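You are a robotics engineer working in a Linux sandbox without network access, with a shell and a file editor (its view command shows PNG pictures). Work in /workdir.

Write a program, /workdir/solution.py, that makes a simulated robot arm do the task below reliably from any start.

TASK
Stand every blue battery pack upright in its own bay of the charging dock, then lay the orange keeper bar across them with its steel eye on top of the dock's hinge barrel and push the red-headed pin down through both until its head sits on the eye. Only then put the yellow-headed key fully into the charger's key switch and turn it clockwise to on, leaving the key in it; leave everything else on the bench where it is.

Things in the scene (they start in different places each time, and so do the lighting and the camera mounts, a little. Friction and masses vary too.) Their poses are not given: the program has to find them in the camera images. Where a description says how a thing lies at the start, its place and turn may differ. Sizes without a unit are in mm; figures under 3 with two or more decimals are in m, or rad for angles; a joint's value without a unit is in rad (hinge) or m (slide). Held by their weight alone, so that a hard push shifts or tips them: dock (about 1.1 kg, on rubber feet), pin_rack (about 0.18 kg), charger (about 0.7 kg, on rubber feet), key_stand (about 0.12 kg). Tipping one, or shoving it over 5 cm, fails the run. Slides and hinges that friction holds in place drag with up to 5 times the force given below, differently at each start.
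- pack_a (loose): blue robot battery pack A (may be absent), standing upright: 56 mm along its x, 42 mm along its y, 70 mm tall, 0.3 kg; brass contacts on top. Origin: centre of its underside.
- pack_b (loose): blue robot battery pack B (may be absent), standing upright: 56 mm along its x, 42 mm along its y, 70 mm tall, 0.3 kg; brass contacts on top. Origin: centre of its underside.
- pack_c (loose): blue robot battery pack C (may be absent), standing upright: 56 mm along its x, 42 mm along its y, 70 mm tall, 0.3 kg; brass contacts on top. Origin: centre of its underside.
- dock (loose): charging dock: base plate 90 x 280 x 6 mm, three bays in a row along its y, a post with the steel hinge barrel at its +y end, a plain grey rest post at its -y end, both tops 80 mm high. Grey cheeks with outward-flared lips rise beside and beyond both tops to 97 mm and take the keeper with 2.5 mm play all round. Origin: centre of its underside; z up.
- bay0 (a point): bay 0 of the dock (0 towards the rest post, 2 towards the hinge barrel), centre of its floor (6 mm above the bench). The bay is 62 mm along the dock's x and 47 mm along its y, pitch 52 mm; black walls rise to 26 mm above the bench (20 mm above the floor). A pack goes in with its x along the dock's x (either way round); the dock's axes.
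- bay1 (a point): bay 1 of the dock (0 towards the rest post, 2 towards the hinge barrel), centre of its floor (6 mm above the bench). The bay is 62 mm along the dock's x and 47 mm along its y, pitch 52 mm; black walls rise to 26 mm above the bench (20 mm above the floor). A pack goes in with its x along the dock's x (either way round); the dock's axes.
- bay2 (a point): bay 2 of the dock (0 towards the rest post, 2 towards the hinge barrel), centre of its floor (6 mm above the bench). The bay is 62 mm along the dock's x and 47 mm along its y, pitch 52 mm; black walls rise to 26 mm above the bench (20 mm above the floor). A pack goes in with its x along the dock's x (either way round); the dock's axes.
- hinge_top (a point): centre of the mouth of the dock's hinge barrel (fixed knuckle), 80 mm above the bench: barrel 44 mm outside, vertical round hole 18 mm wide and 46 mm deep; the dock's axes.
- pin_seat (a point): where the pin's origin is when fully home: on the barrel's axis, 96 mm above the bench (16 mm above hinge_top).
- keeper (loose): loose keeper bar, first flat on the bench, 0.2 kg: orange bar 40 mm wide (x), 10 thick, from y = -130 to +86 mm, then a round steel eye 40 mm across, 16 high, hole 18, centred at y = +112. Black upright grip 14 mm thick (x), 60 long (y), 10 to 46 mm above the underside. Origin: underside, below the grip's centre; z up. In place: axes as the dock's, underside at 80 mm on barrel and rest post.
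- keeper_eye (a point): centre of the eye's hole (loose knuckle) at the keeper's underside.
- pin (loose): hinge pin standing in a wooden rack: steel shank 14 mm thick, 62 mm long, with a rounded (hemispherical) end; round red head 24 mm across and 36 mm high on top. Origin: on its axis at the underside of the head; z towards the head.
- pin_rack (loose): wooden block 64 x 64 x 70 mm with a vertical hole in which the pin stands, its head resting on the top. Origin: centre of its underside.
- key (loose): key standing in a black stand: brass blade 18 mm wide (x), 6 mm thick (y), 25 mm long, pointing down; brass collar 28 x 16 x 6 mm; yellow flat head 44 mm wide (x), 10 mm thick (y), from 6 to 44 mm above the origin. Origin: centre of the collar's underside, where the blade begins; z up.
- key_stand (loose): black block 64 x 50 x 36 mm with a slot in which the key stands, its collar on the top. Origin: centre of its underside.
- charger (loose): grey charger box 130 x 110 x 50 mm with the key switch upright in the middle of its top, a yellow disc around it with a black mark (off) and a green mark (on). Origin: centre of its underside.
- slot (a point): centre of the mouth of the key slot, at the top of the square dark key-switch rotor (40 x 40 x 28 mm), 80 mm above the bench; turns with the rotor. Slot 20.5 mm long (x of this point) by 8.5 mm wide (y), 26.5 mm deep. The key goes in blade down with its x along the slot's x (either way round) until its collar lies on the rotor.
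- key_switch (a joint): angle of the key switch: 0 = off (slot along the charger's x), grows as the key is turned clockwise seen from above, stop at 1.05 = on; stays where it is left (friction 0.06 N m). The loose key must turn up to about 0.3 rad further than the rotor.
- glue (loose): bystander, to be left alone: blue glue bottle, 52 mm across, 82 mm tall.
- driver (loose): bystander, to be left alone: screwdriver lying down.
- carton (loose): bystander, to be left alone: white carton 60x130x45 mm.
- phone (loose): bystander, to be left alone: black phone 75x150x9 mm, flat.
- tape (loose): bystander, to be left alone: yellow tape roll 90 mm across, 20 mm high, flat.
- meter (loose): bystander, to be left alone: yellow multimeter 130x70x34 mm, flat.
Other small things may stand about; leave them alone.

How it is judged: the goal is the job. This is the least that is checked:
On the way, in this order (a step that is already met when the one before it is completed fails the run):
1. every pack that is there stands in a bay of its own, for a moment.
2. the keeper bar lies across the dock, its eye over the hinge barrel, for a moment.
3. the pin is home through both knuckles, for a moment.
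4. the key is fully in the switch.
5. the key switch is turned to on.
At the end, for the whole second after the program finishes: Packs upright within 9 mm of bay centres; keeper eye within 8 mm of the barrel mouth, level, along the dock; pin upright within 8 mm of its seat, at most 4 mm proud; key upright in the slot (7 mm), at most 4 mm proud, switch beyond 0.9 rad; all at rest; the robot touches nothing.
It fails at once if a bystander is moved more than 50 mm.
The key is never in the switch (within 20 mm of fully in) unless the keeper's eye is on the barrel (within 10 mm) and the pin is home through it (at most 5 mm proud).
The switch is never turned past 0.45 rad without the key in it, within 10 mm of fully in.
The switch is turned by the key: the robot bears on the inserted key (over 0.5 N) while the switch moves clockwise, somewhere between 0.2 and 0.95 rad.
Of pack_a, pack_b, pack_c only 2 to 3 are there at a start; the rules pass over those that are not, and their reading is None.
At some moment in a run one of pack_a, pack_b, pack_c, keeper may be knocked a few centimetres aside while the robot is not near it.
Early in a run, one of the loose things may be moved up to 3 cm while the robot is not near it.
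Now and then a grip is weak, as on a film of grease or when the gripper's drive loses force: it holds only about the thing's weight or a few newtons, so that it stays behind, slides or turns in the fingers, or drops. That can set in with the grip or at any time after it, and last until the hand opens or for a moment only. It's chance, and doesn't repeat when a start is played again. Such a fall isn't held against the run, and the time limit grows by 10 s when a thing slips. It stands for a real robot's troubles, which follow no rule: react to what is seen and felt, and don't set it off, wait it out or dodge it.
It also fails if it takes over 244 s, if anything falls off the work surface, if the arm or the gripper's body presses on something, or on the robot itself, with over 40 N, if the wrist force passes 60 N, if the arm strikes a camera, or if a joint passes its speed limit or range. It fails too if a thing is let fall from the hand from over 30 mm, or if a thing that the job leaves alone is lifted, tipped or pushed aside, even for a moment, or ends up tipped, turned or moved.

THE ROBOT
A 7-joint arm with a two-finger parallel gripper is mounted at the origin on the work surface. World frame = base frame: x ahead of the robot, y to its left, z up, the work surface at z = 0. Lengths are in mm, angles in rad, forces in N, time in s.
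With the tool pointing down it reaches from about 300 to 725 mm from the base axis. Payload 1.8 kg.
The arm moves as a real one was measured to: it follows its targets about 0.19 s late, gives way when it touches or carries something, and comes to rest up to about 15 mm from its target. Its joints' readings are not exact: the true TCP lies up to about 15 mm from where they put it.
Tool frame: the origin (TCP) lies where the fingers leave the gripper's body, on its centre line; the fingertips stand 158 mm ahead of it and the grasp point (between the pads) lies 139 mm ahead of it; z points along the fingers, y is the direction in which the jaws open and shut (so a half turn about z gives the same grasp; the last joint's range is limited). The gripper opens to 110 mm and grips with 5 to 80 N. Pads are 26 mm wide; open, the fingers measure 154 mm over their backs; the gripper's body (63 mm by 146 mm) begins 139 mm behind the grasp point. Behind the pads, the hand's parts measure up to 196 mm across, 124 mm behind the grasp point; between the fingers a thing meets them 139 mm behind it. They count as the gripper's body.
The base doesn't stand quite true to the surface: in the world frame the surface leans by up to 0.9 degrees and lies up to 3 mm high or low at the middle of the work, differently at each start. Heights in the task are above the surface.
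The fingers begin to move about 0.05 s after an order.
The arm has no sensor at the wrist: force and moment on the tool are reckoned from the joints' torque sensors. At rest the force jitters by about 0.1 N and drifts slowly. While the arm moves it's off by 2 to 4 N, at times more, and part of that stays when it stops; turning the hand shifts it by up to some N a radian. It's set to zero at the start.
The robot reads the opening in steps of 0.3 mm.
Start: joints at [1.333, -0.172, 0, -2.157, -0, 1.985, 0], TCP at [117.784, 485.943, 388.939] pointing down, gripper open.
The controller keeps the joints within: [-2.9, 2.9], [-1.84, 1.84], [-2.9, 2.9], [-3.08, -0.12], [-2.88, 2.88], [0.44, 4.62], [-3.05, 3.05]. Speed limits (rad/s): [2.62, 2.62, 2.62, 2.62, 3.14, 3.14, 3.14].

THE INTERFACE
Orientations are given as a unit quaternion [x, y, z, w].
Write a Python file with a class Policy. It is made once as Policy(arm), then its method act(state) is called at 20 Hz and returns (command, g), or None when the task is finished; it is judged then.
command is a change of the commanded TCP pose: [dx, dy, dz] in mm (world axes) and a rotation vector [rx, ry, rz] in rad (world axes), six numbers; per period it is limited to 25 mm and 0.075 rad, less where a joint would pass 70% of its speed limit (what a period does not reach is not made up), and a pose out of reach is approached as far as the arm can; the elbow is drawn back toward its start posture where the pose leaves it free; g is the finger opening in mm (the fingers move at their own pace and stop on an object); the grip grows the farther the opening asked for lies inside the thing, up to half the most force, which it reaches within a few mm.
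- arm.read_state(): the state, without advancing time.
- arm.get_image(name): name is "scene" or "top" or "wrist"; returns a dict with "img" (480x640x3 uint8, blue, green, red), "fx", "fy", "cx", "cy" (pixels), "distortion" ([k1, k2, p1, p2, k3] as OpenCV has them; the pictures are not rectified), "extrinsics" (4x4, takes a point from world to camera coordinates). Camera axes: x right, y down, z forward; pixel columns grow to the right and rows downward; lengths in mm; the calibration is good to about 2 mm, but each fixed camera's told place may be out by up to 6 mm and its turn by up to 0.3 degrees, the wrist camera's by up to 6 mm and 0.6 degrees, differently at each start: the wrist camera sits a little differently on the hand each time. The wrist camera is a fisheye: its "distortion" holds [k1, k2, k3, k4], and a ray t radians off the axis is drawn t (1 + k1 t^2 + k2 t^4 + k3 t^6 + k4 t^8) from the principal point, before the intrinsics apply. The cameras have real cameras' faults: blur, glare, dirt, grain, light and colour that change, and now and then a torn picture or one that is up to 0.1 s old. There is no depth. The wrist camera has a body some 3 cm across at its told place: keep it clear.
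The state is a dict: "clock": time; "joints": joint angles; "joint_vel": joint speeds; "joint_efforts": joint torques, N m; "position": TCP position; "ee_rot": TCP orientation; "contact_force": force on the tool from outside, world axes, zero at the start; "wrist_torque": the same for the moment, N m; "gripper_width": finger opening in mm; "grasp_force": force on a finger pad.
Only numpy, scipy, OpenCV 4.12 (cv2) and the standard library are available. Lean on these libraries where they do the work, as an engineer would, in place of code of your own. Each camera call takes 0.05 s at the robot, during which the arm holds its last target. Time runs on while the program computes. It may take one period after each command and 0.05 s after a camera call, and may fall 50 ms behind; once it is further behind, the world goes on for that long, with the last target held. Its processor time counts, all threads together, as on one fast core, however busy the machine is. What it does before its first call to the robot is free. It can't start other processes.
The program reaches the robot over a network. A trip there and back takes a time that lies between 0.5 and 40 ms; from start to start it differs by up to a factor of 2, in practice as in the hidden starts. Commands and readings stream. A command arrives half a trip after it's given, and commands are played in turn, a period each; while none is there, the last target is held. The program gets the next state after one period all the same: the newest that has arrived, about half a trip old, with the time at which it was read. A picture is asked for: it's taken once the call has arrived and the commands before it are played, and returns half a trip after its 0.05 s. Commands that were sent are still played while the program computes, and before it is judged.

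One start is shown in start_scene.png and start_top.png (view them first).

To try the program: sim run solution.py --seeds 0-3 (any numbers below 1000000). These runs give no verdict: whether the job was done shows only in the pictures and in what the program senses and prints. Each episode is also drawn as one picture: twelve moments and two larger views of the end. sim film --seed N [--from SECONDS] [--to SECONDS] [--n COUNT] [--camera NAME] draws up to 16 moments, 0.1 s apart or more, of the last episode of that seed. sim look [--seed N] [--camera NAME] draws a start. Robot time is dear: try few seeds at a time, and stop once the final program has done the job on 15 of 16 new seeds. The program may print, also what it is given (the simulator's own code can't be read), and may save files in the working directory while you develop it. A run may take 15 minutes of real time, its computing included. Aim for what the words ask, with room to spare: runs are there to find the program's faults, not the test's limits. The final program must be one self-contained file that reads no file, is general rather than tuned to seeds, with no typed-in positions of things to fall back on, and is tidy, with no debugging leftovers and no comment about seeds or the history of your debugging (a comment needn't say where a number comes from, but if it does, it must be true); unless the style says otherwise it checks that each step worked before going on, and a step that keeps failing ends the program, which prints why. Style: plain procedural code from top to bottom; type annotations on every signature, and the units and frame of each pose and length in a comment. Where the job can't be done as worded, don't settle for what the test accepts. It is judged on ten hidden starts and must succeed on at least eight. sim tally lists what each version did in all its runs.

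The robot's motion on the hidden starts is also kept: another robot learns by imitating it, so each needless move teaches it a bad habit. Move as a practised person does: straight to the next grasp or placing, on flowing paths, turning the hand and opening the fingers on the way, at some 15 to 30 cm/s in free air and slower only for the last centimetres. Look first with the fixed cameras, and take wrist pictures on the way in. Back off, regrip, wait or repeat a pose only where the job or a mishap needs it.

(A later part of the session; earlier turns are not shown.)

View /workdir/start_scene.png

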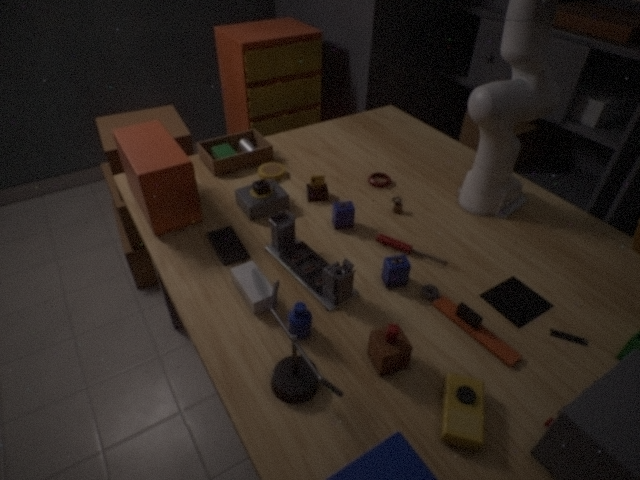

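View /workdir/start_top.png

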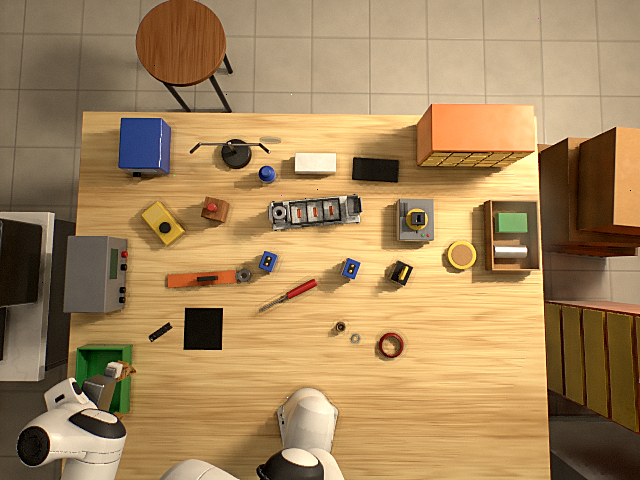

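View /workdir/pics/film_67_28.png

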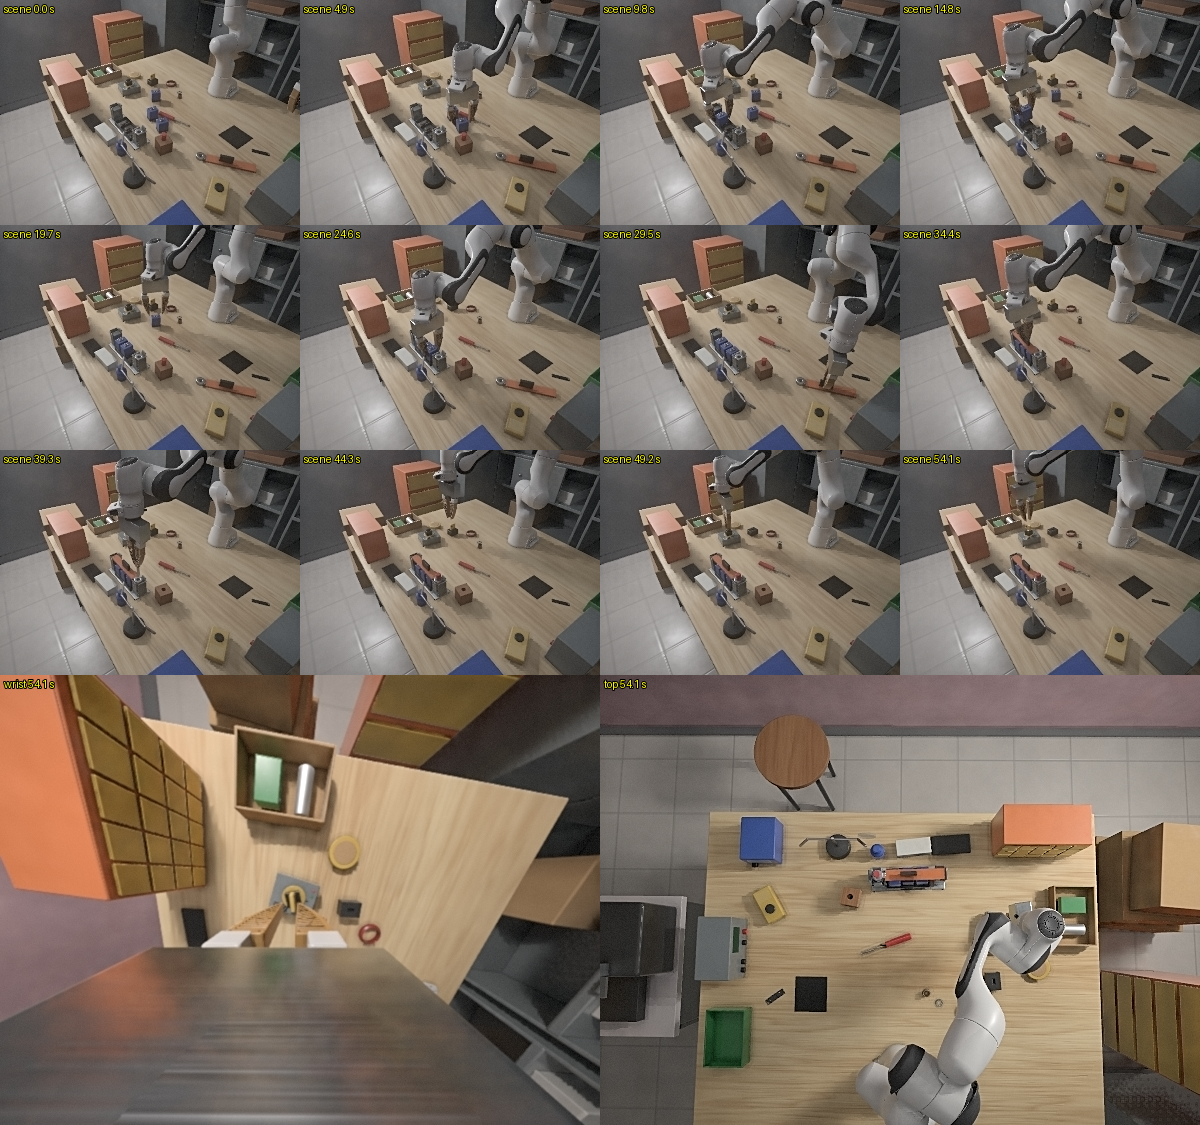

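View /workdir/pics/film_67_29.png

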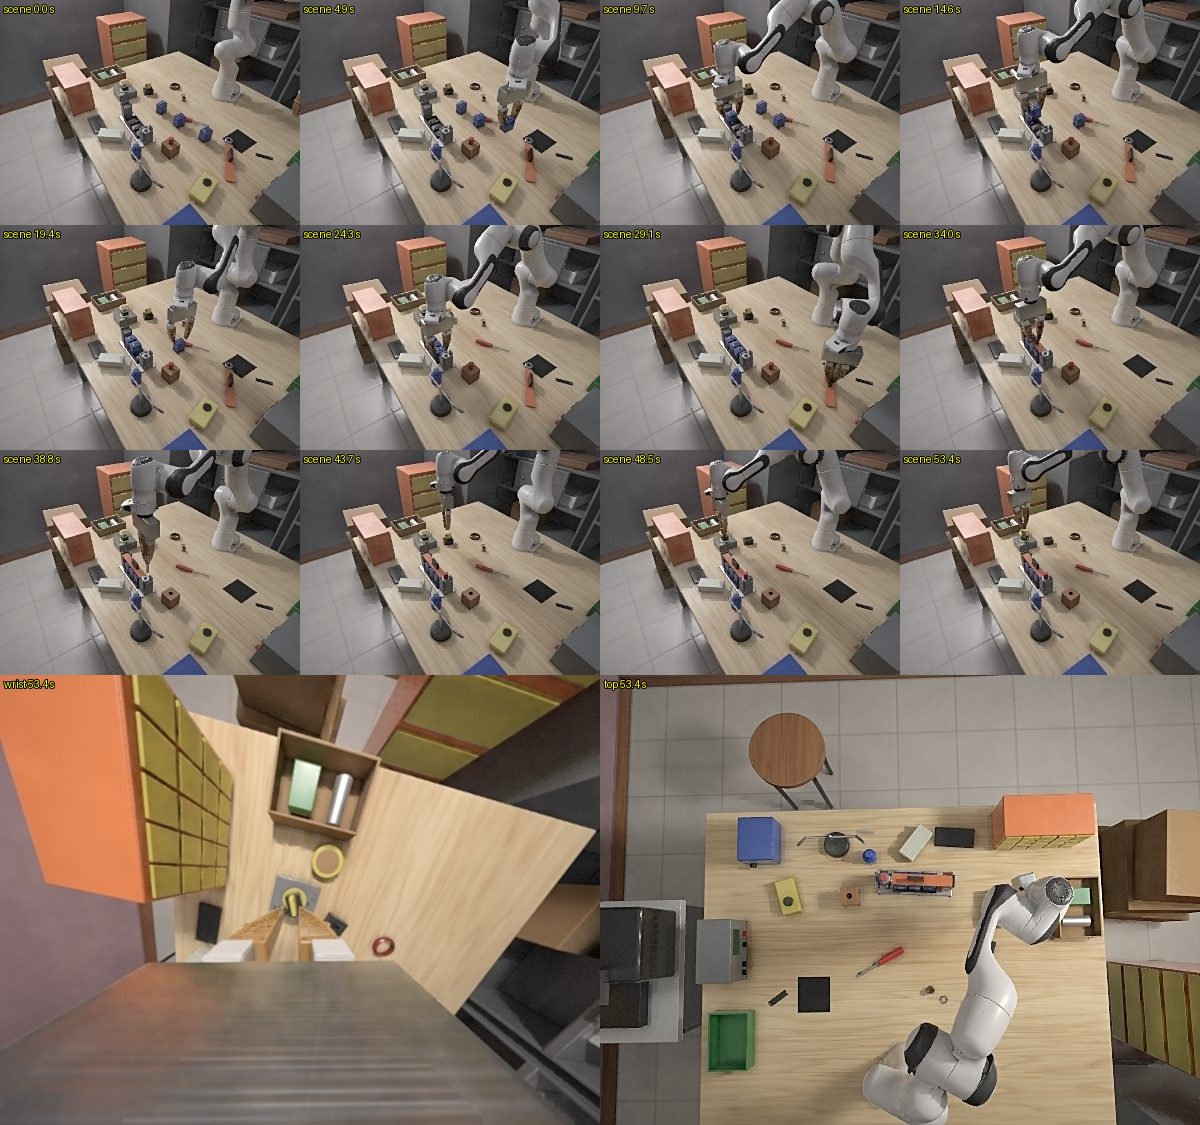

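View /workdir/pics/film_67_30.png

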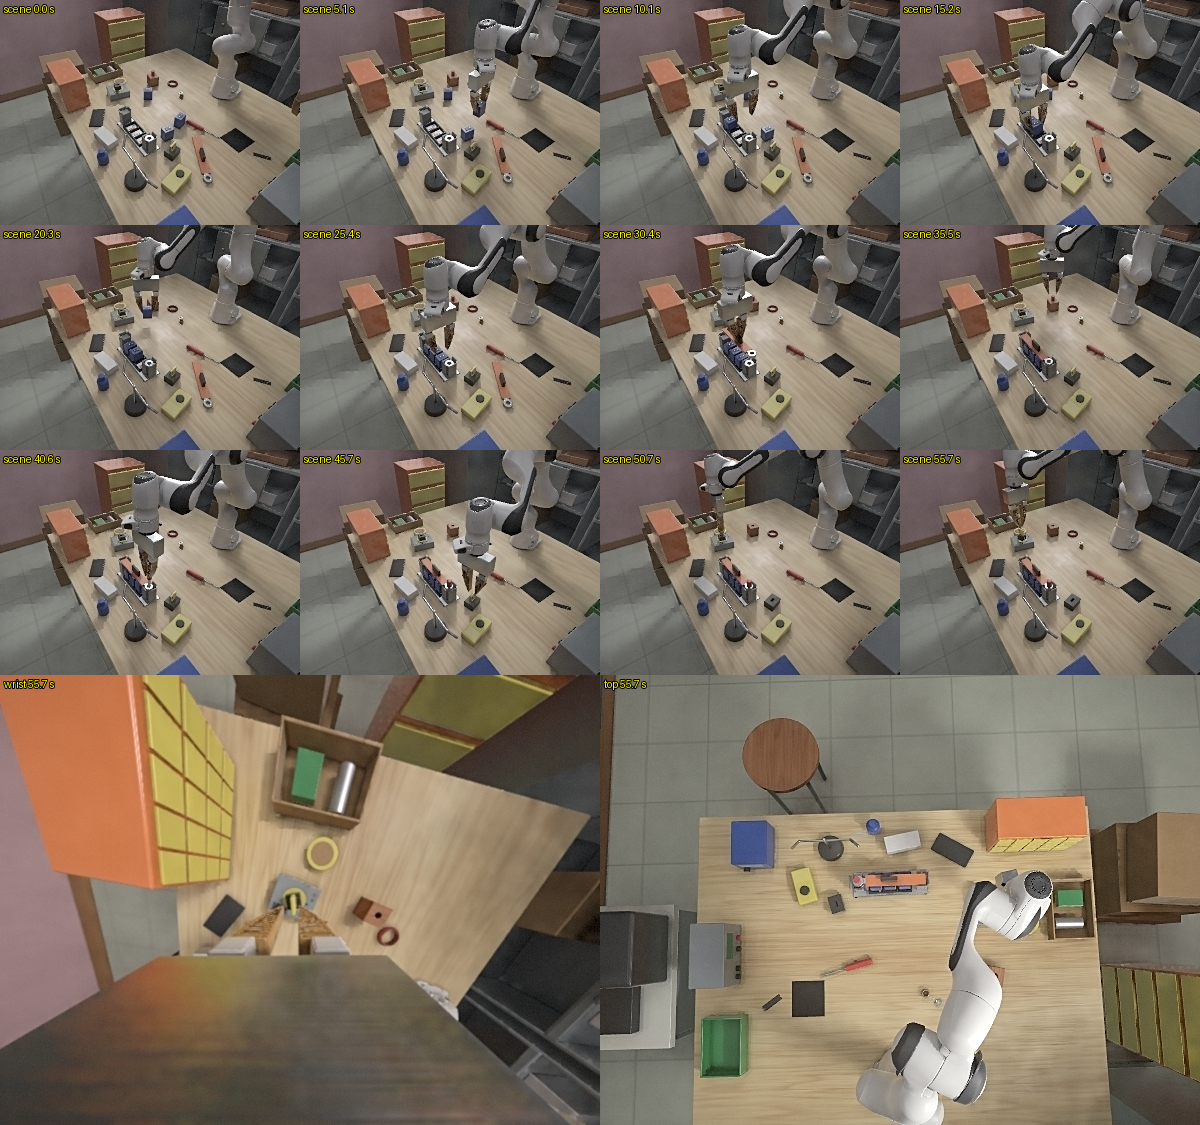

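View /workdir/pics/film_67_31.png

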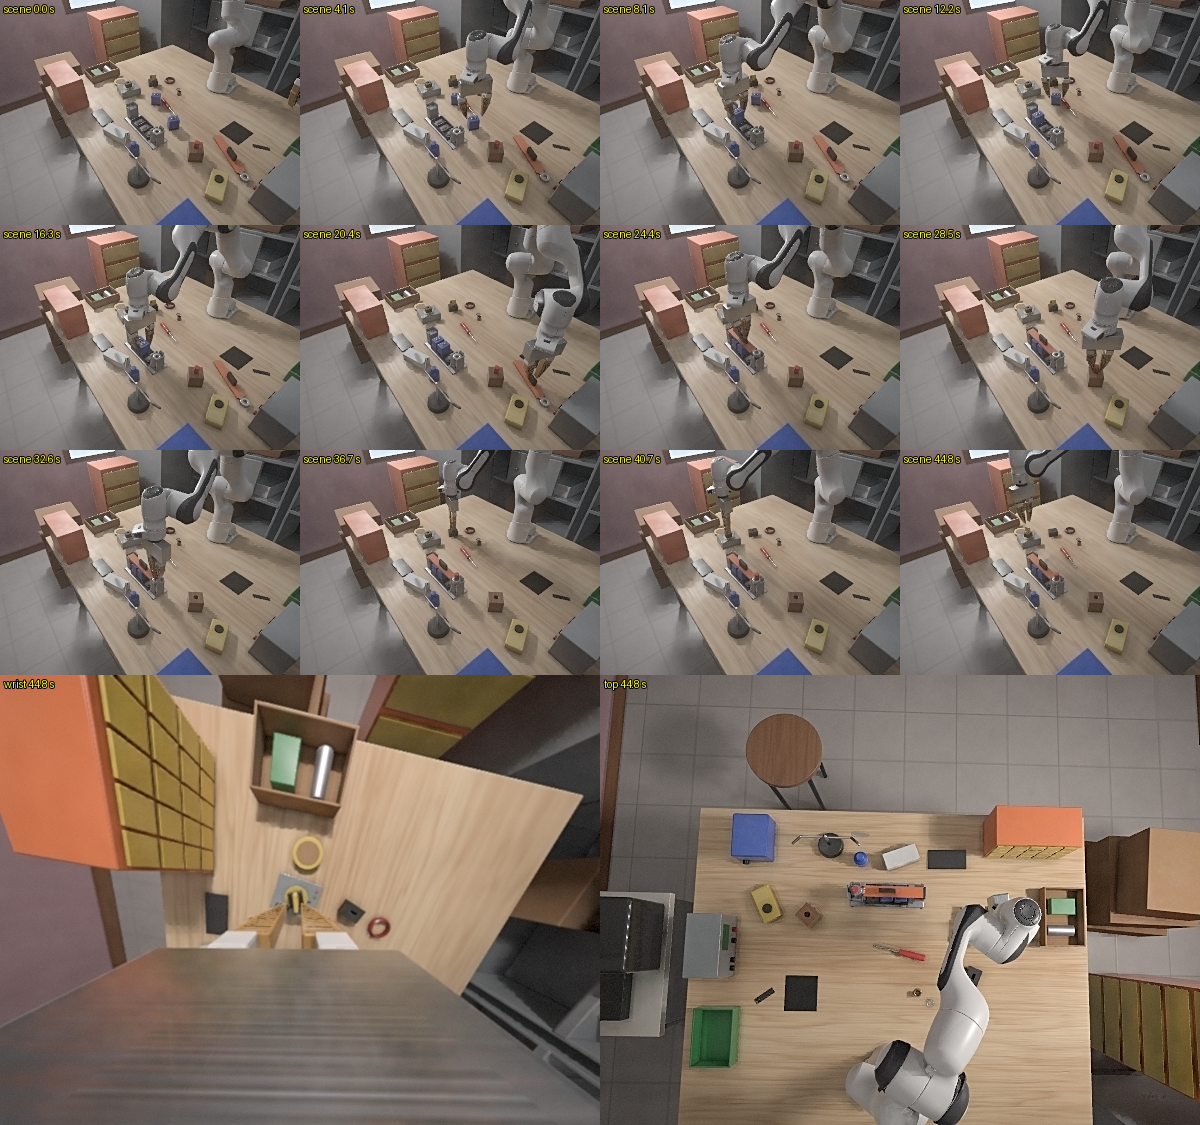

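```bash
cd /workdir && sim run solution.py --seeds 32-35
```

```text
seed 32: ran (56.29 s, 0.7 s of it while the program computed)
  peaks (forces smoothed over 0.04 s; joint_speed as a share of its limit): {'wrist_N': 13.51, 'joint_speed': 0.53}
  printed:
    55.0 s: done.
seed 33: ran (47.5 s, 0.6 s of it while the program computed)
  peaks (forces smoothed over 0.04 s; joint_speed as a share of its limit): {'wrist_N': 11.4, 'joint_speed': 0.51}
  printed:
    33.5 s: the pin is not properly in its place.
    41.9 s: the key is not properly in its place.
    46.2 s: done.
seed 34: ran (47.72 s, 0.78 s of it while the program computed)
  peaks (forces smoothed over 0.04 s; joint_speed as a share of its limit): {'wrist_N': 9.17, 'joint_speed': 0.51}
  printed:
    36.7 s: the grip on the key went weak.
    46.4 s: done.
seed 35: ran (54.45 s, 1.46 s of it while the program computed)
  peaks (forces smoothed over 0.04 s; joint_speed as a share of its limit): {'wrist_N': 9.0, 'joint_speed': 0.54}
  printed:
    53.1 s: done.
seed 32 drawn, picture: /workdir/pics/film_71_32.png
seed 33 drawn, picture: /workdir/pics/film_71_33.png
seed 34 drawn, picture: /workdir/pics/film_71_34.png
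seed 35 drawn, picture: /workdir/pics/film_71_35.png
4 run
```

View /workdir/pics/film_71_32.png

View /workdir/pics/film_71_33.png

View /workdir/pics/film_71_34.png

View /workdir/pics/film_71_35.png

```bash
cd /workdir && sim film --seed 33 --from 31.5 --to 47.5 --n 16 --camera wrist; sim film --seed 33 --from 32 --to 47.5 --n 4 --camera scene
```

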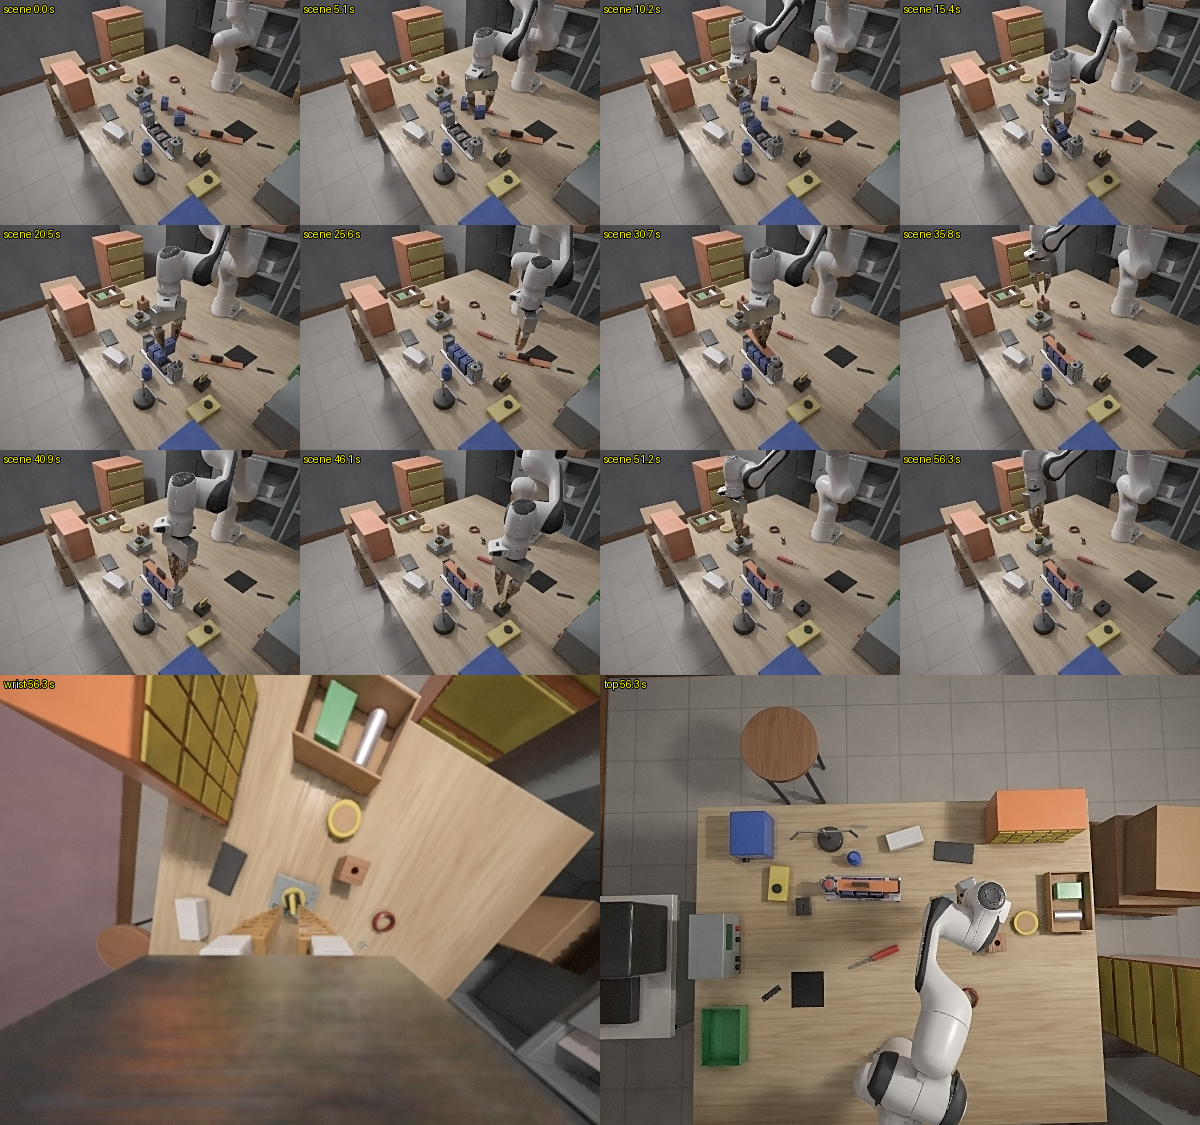

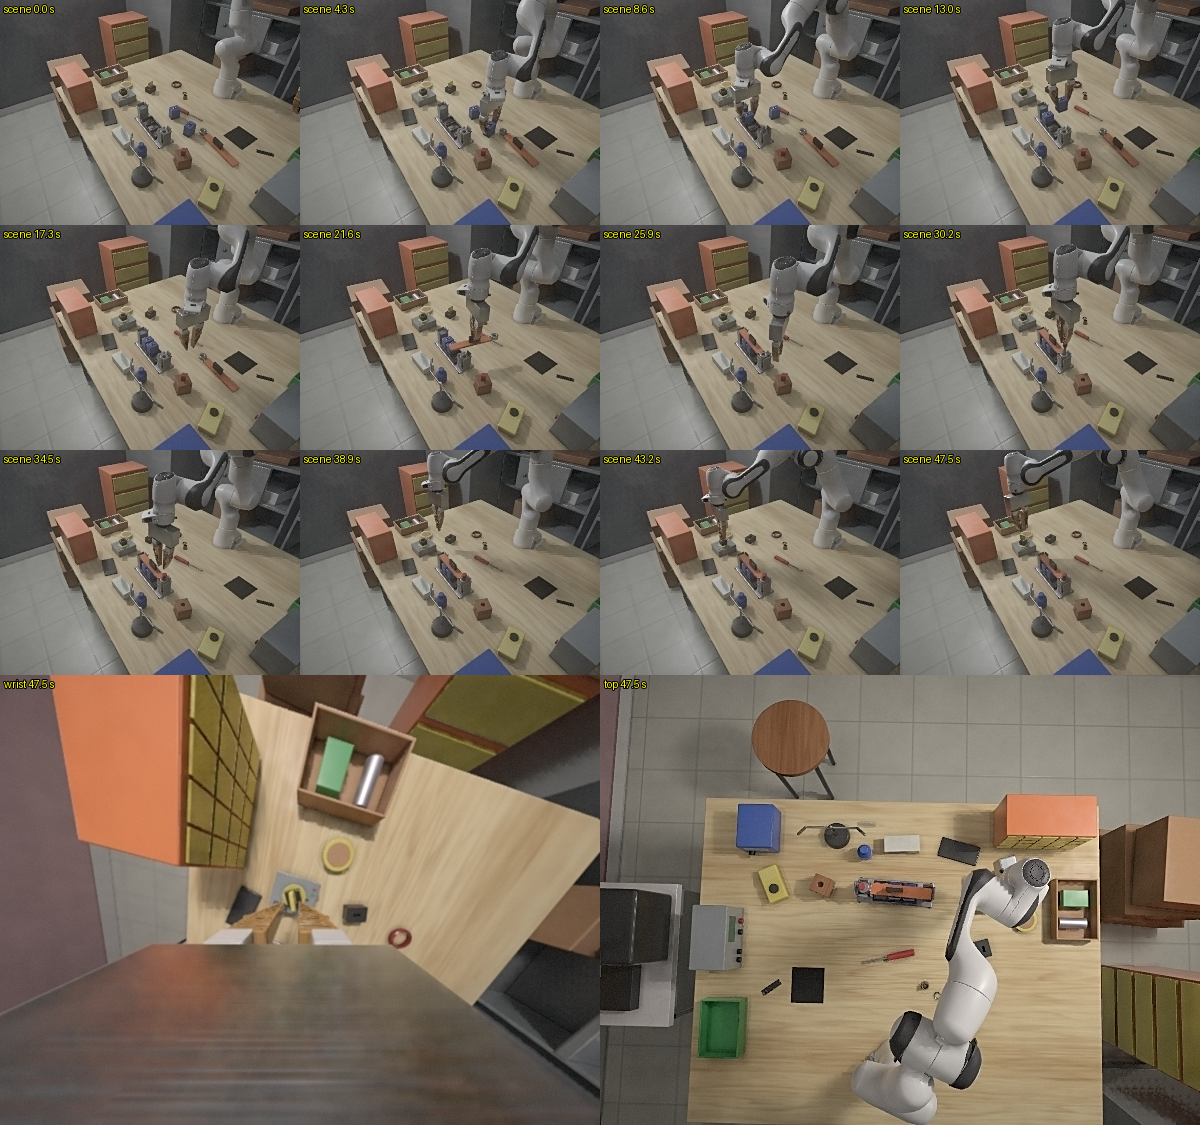

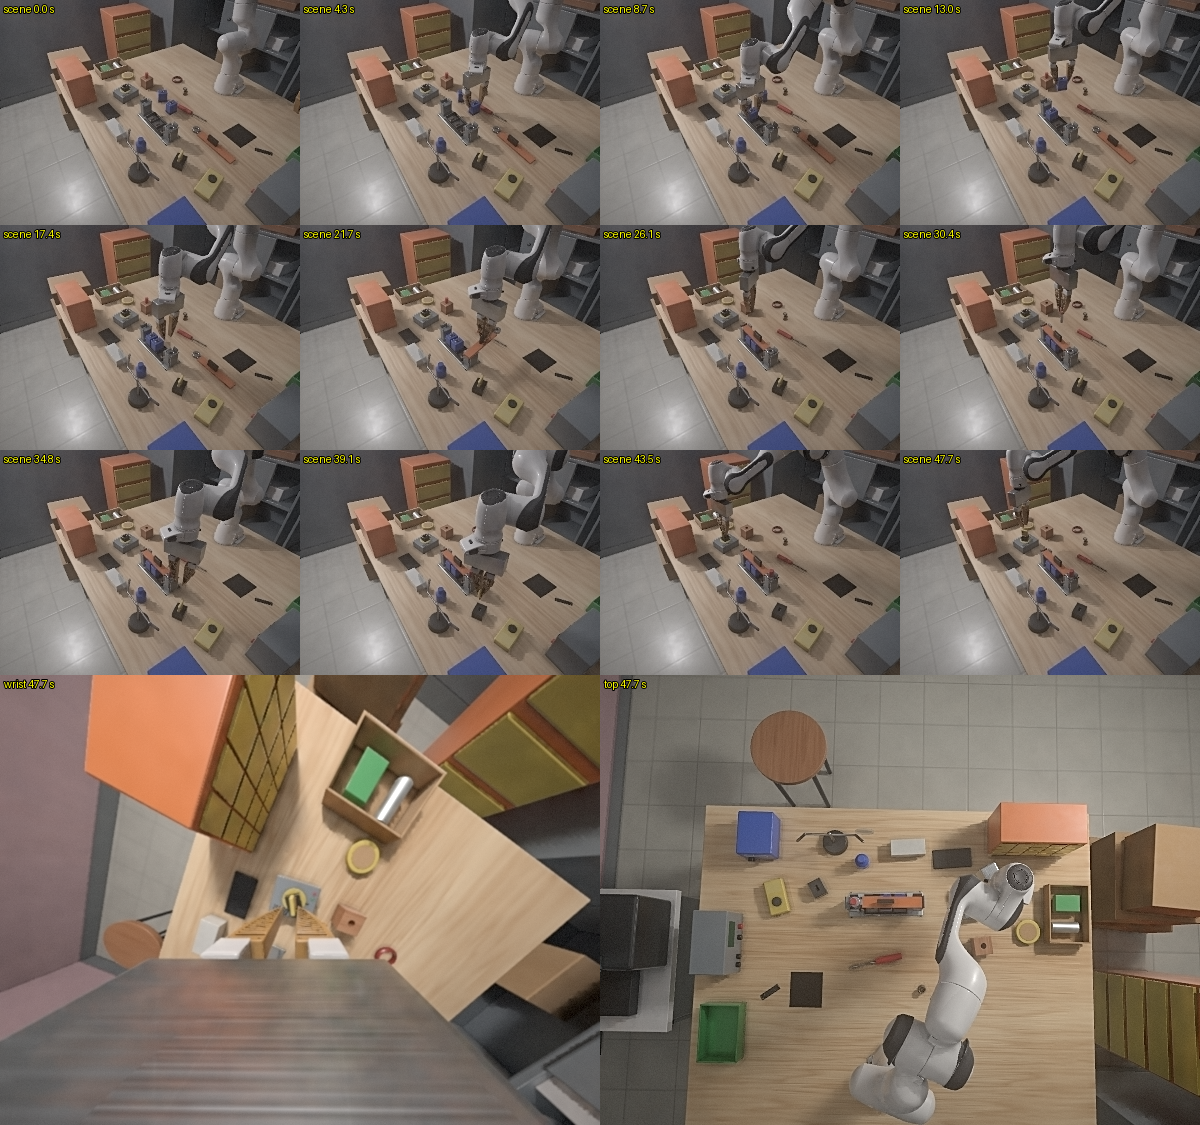

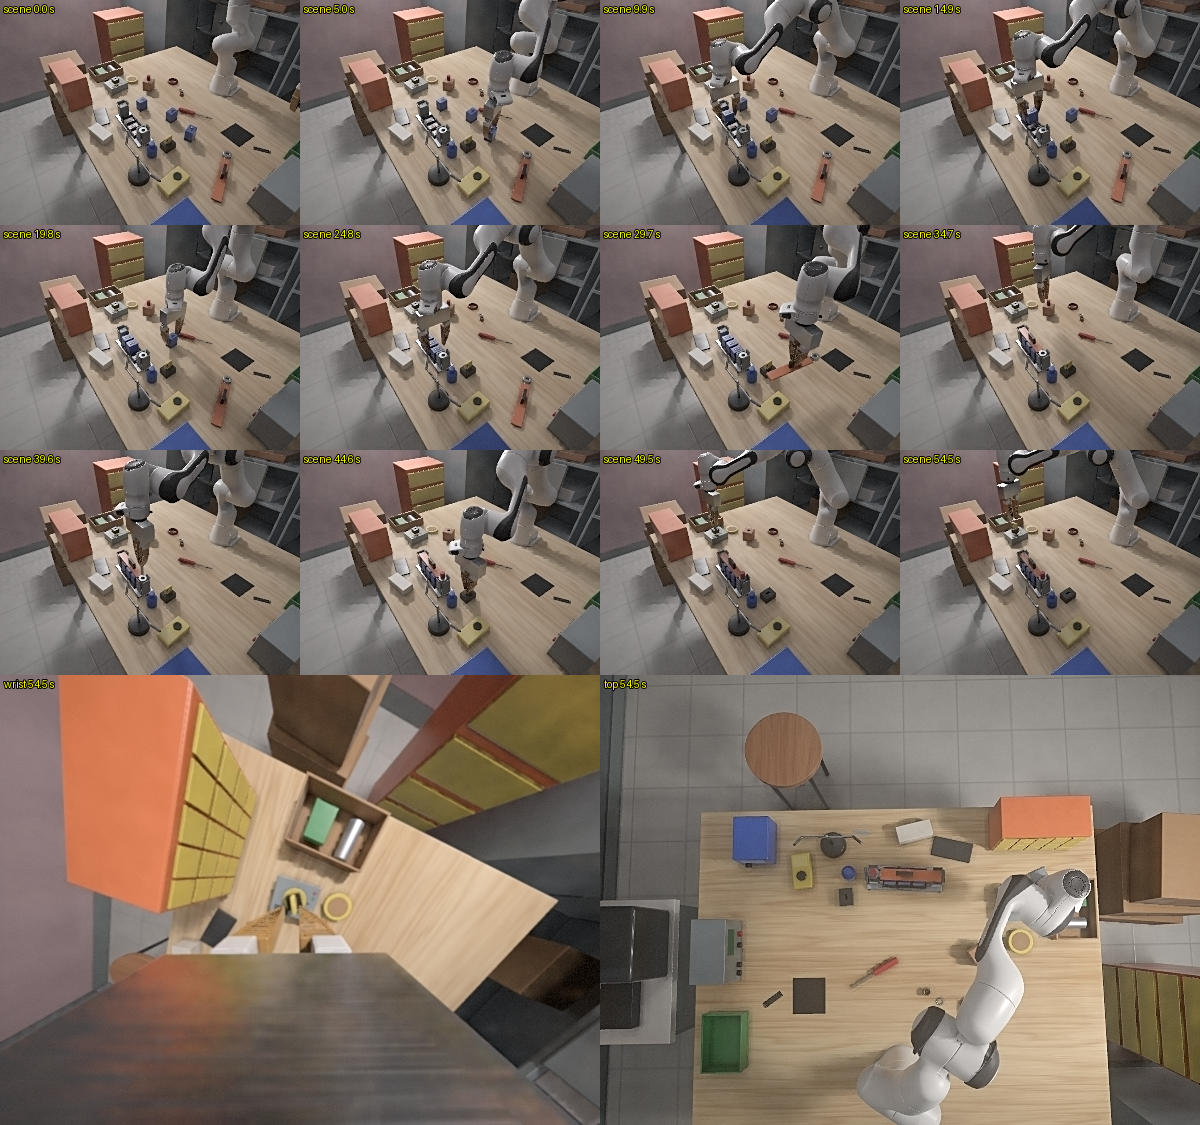

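```text
picture: /workdir/pics/part_1_33.png
picture: /workdir/pics/part_2_33.png
```

View /workdir/pics/part_1_33.png

View /workdir/pics/part_2_33.png

```bash
cd /workdir && sim tally
```

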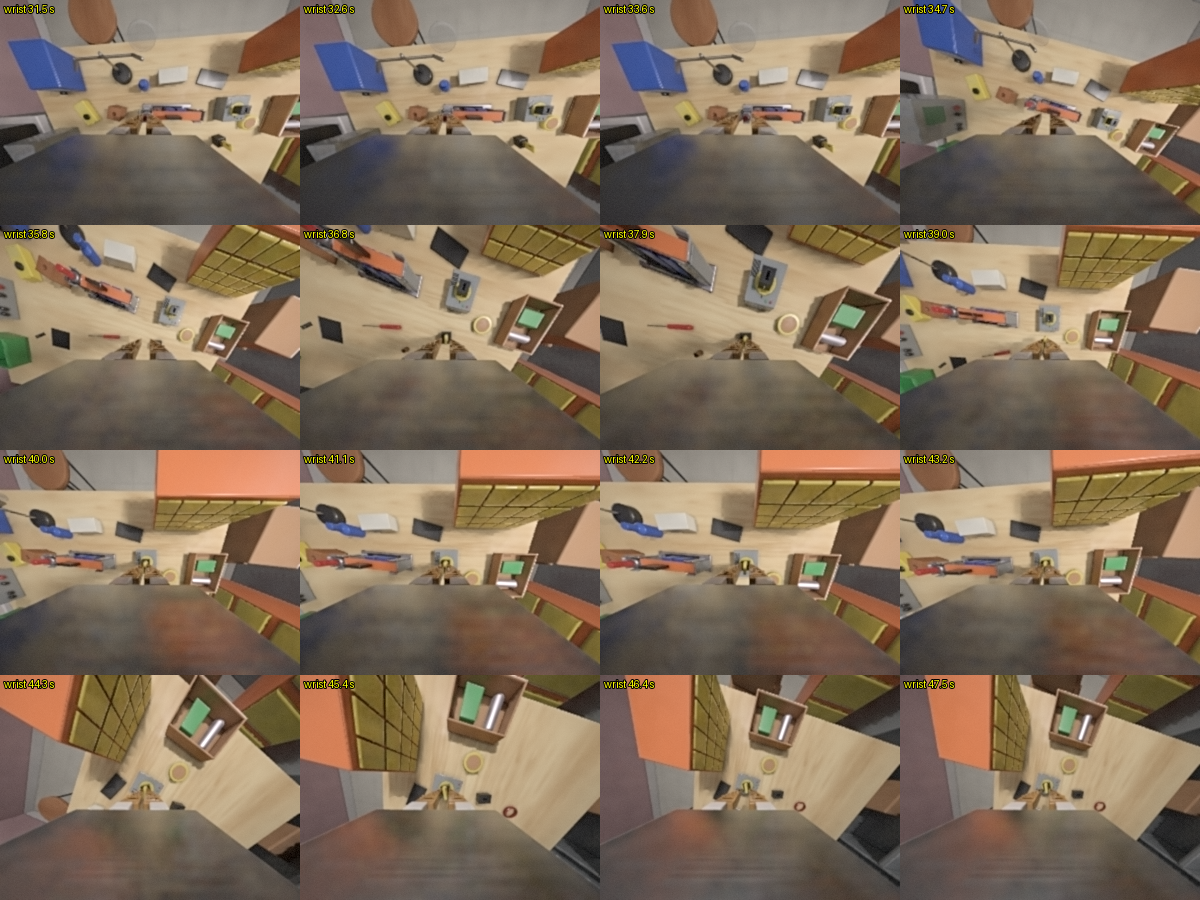

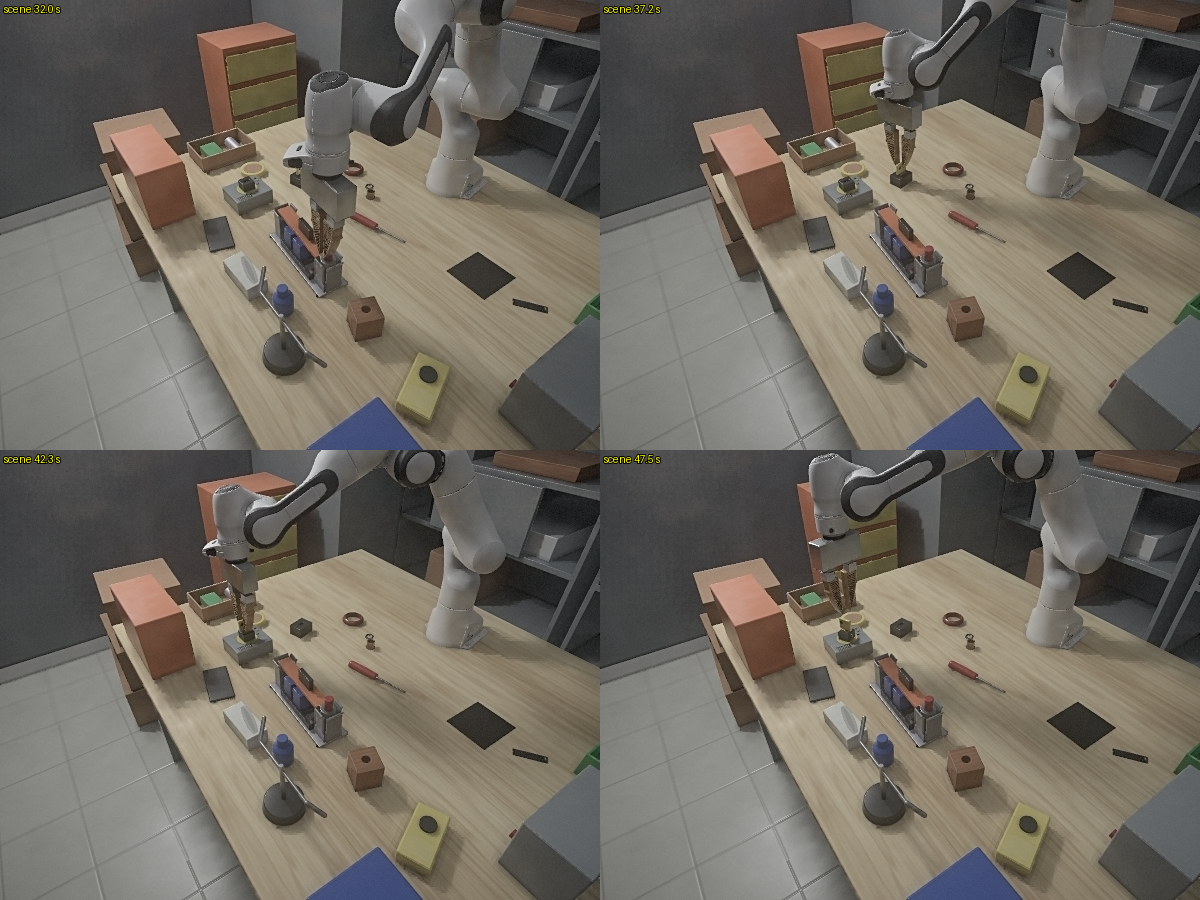

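```text
versions 1-7: 29 runs
version 8, dev/runi.py: 2 runs, on seeds 7-8; peak wrist force 25 N, highest fall 96 mm, largest shift of a thing to be left alone 0 mm
version 9, dev/runi.py: 2 runs, on seeds 7-8; peak wrist force 8 N, highest fall 95 mm, largest shift of a thing to be left alone 464 mm
version 10, dev/runi.py: 3 runs, on seeds 8-10; peak wrist force 19 N, highest fall 146 mm, largest shift of a thing to be left alone 3 mm
version 11, dev/runi.py: 2 runs, on seeds 8,10; peak wrist force 12 N, highest fall 108 mm, largest shift of a thing to be left alone 1 mm
version 12, dev/run.py: 4 runs, on seeds 11-14; peak wrist force 10 N, highest fall 0 mm, largest shift of a thing to be left alone 0 mm
version 13, dev/runk.py: 2 runs, on seeds 11-12; peak wrist force 9 N, highest fall 0 mm, largest shift of a thing to be left alone 2 mm
version 14, dev/runk.py: 2 runs, on seeds 11-12; peak wrist force 10 N, highest fall 0 mm, largest shift of a thing to be left alone 0 mm
version 15, dev/runi.py: 2 runs, on seeds 13,15; peak wrist force 25 N, highest fall 85 mm, largest shift of a thing to be left alone 0 mm
version 16, dev/runi.py: 2 runs, on seeds 13,15; peak wrist force 12 N, highest fall 78 mm, largest shift of a thing to be left alone 0 mm
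version 17, solution.py: 4 runs, on seeds 16-19; peak wrist force 10 N, highest fall 0 mm, largest shift of a thing to be left alone 0 mm
version 18, dev/run.py: 1 runs, on seeds 17; peak wrist force 8 N, highest fall 0 mm, largest shift of a thing to be left alone 0 mm
version 19, solution.py as it stands: 16 runs, on seeds 20-35; peak wrist force 14 N, highest fall 2 mm, largest shift of a thing to be left alone 2 mm
```

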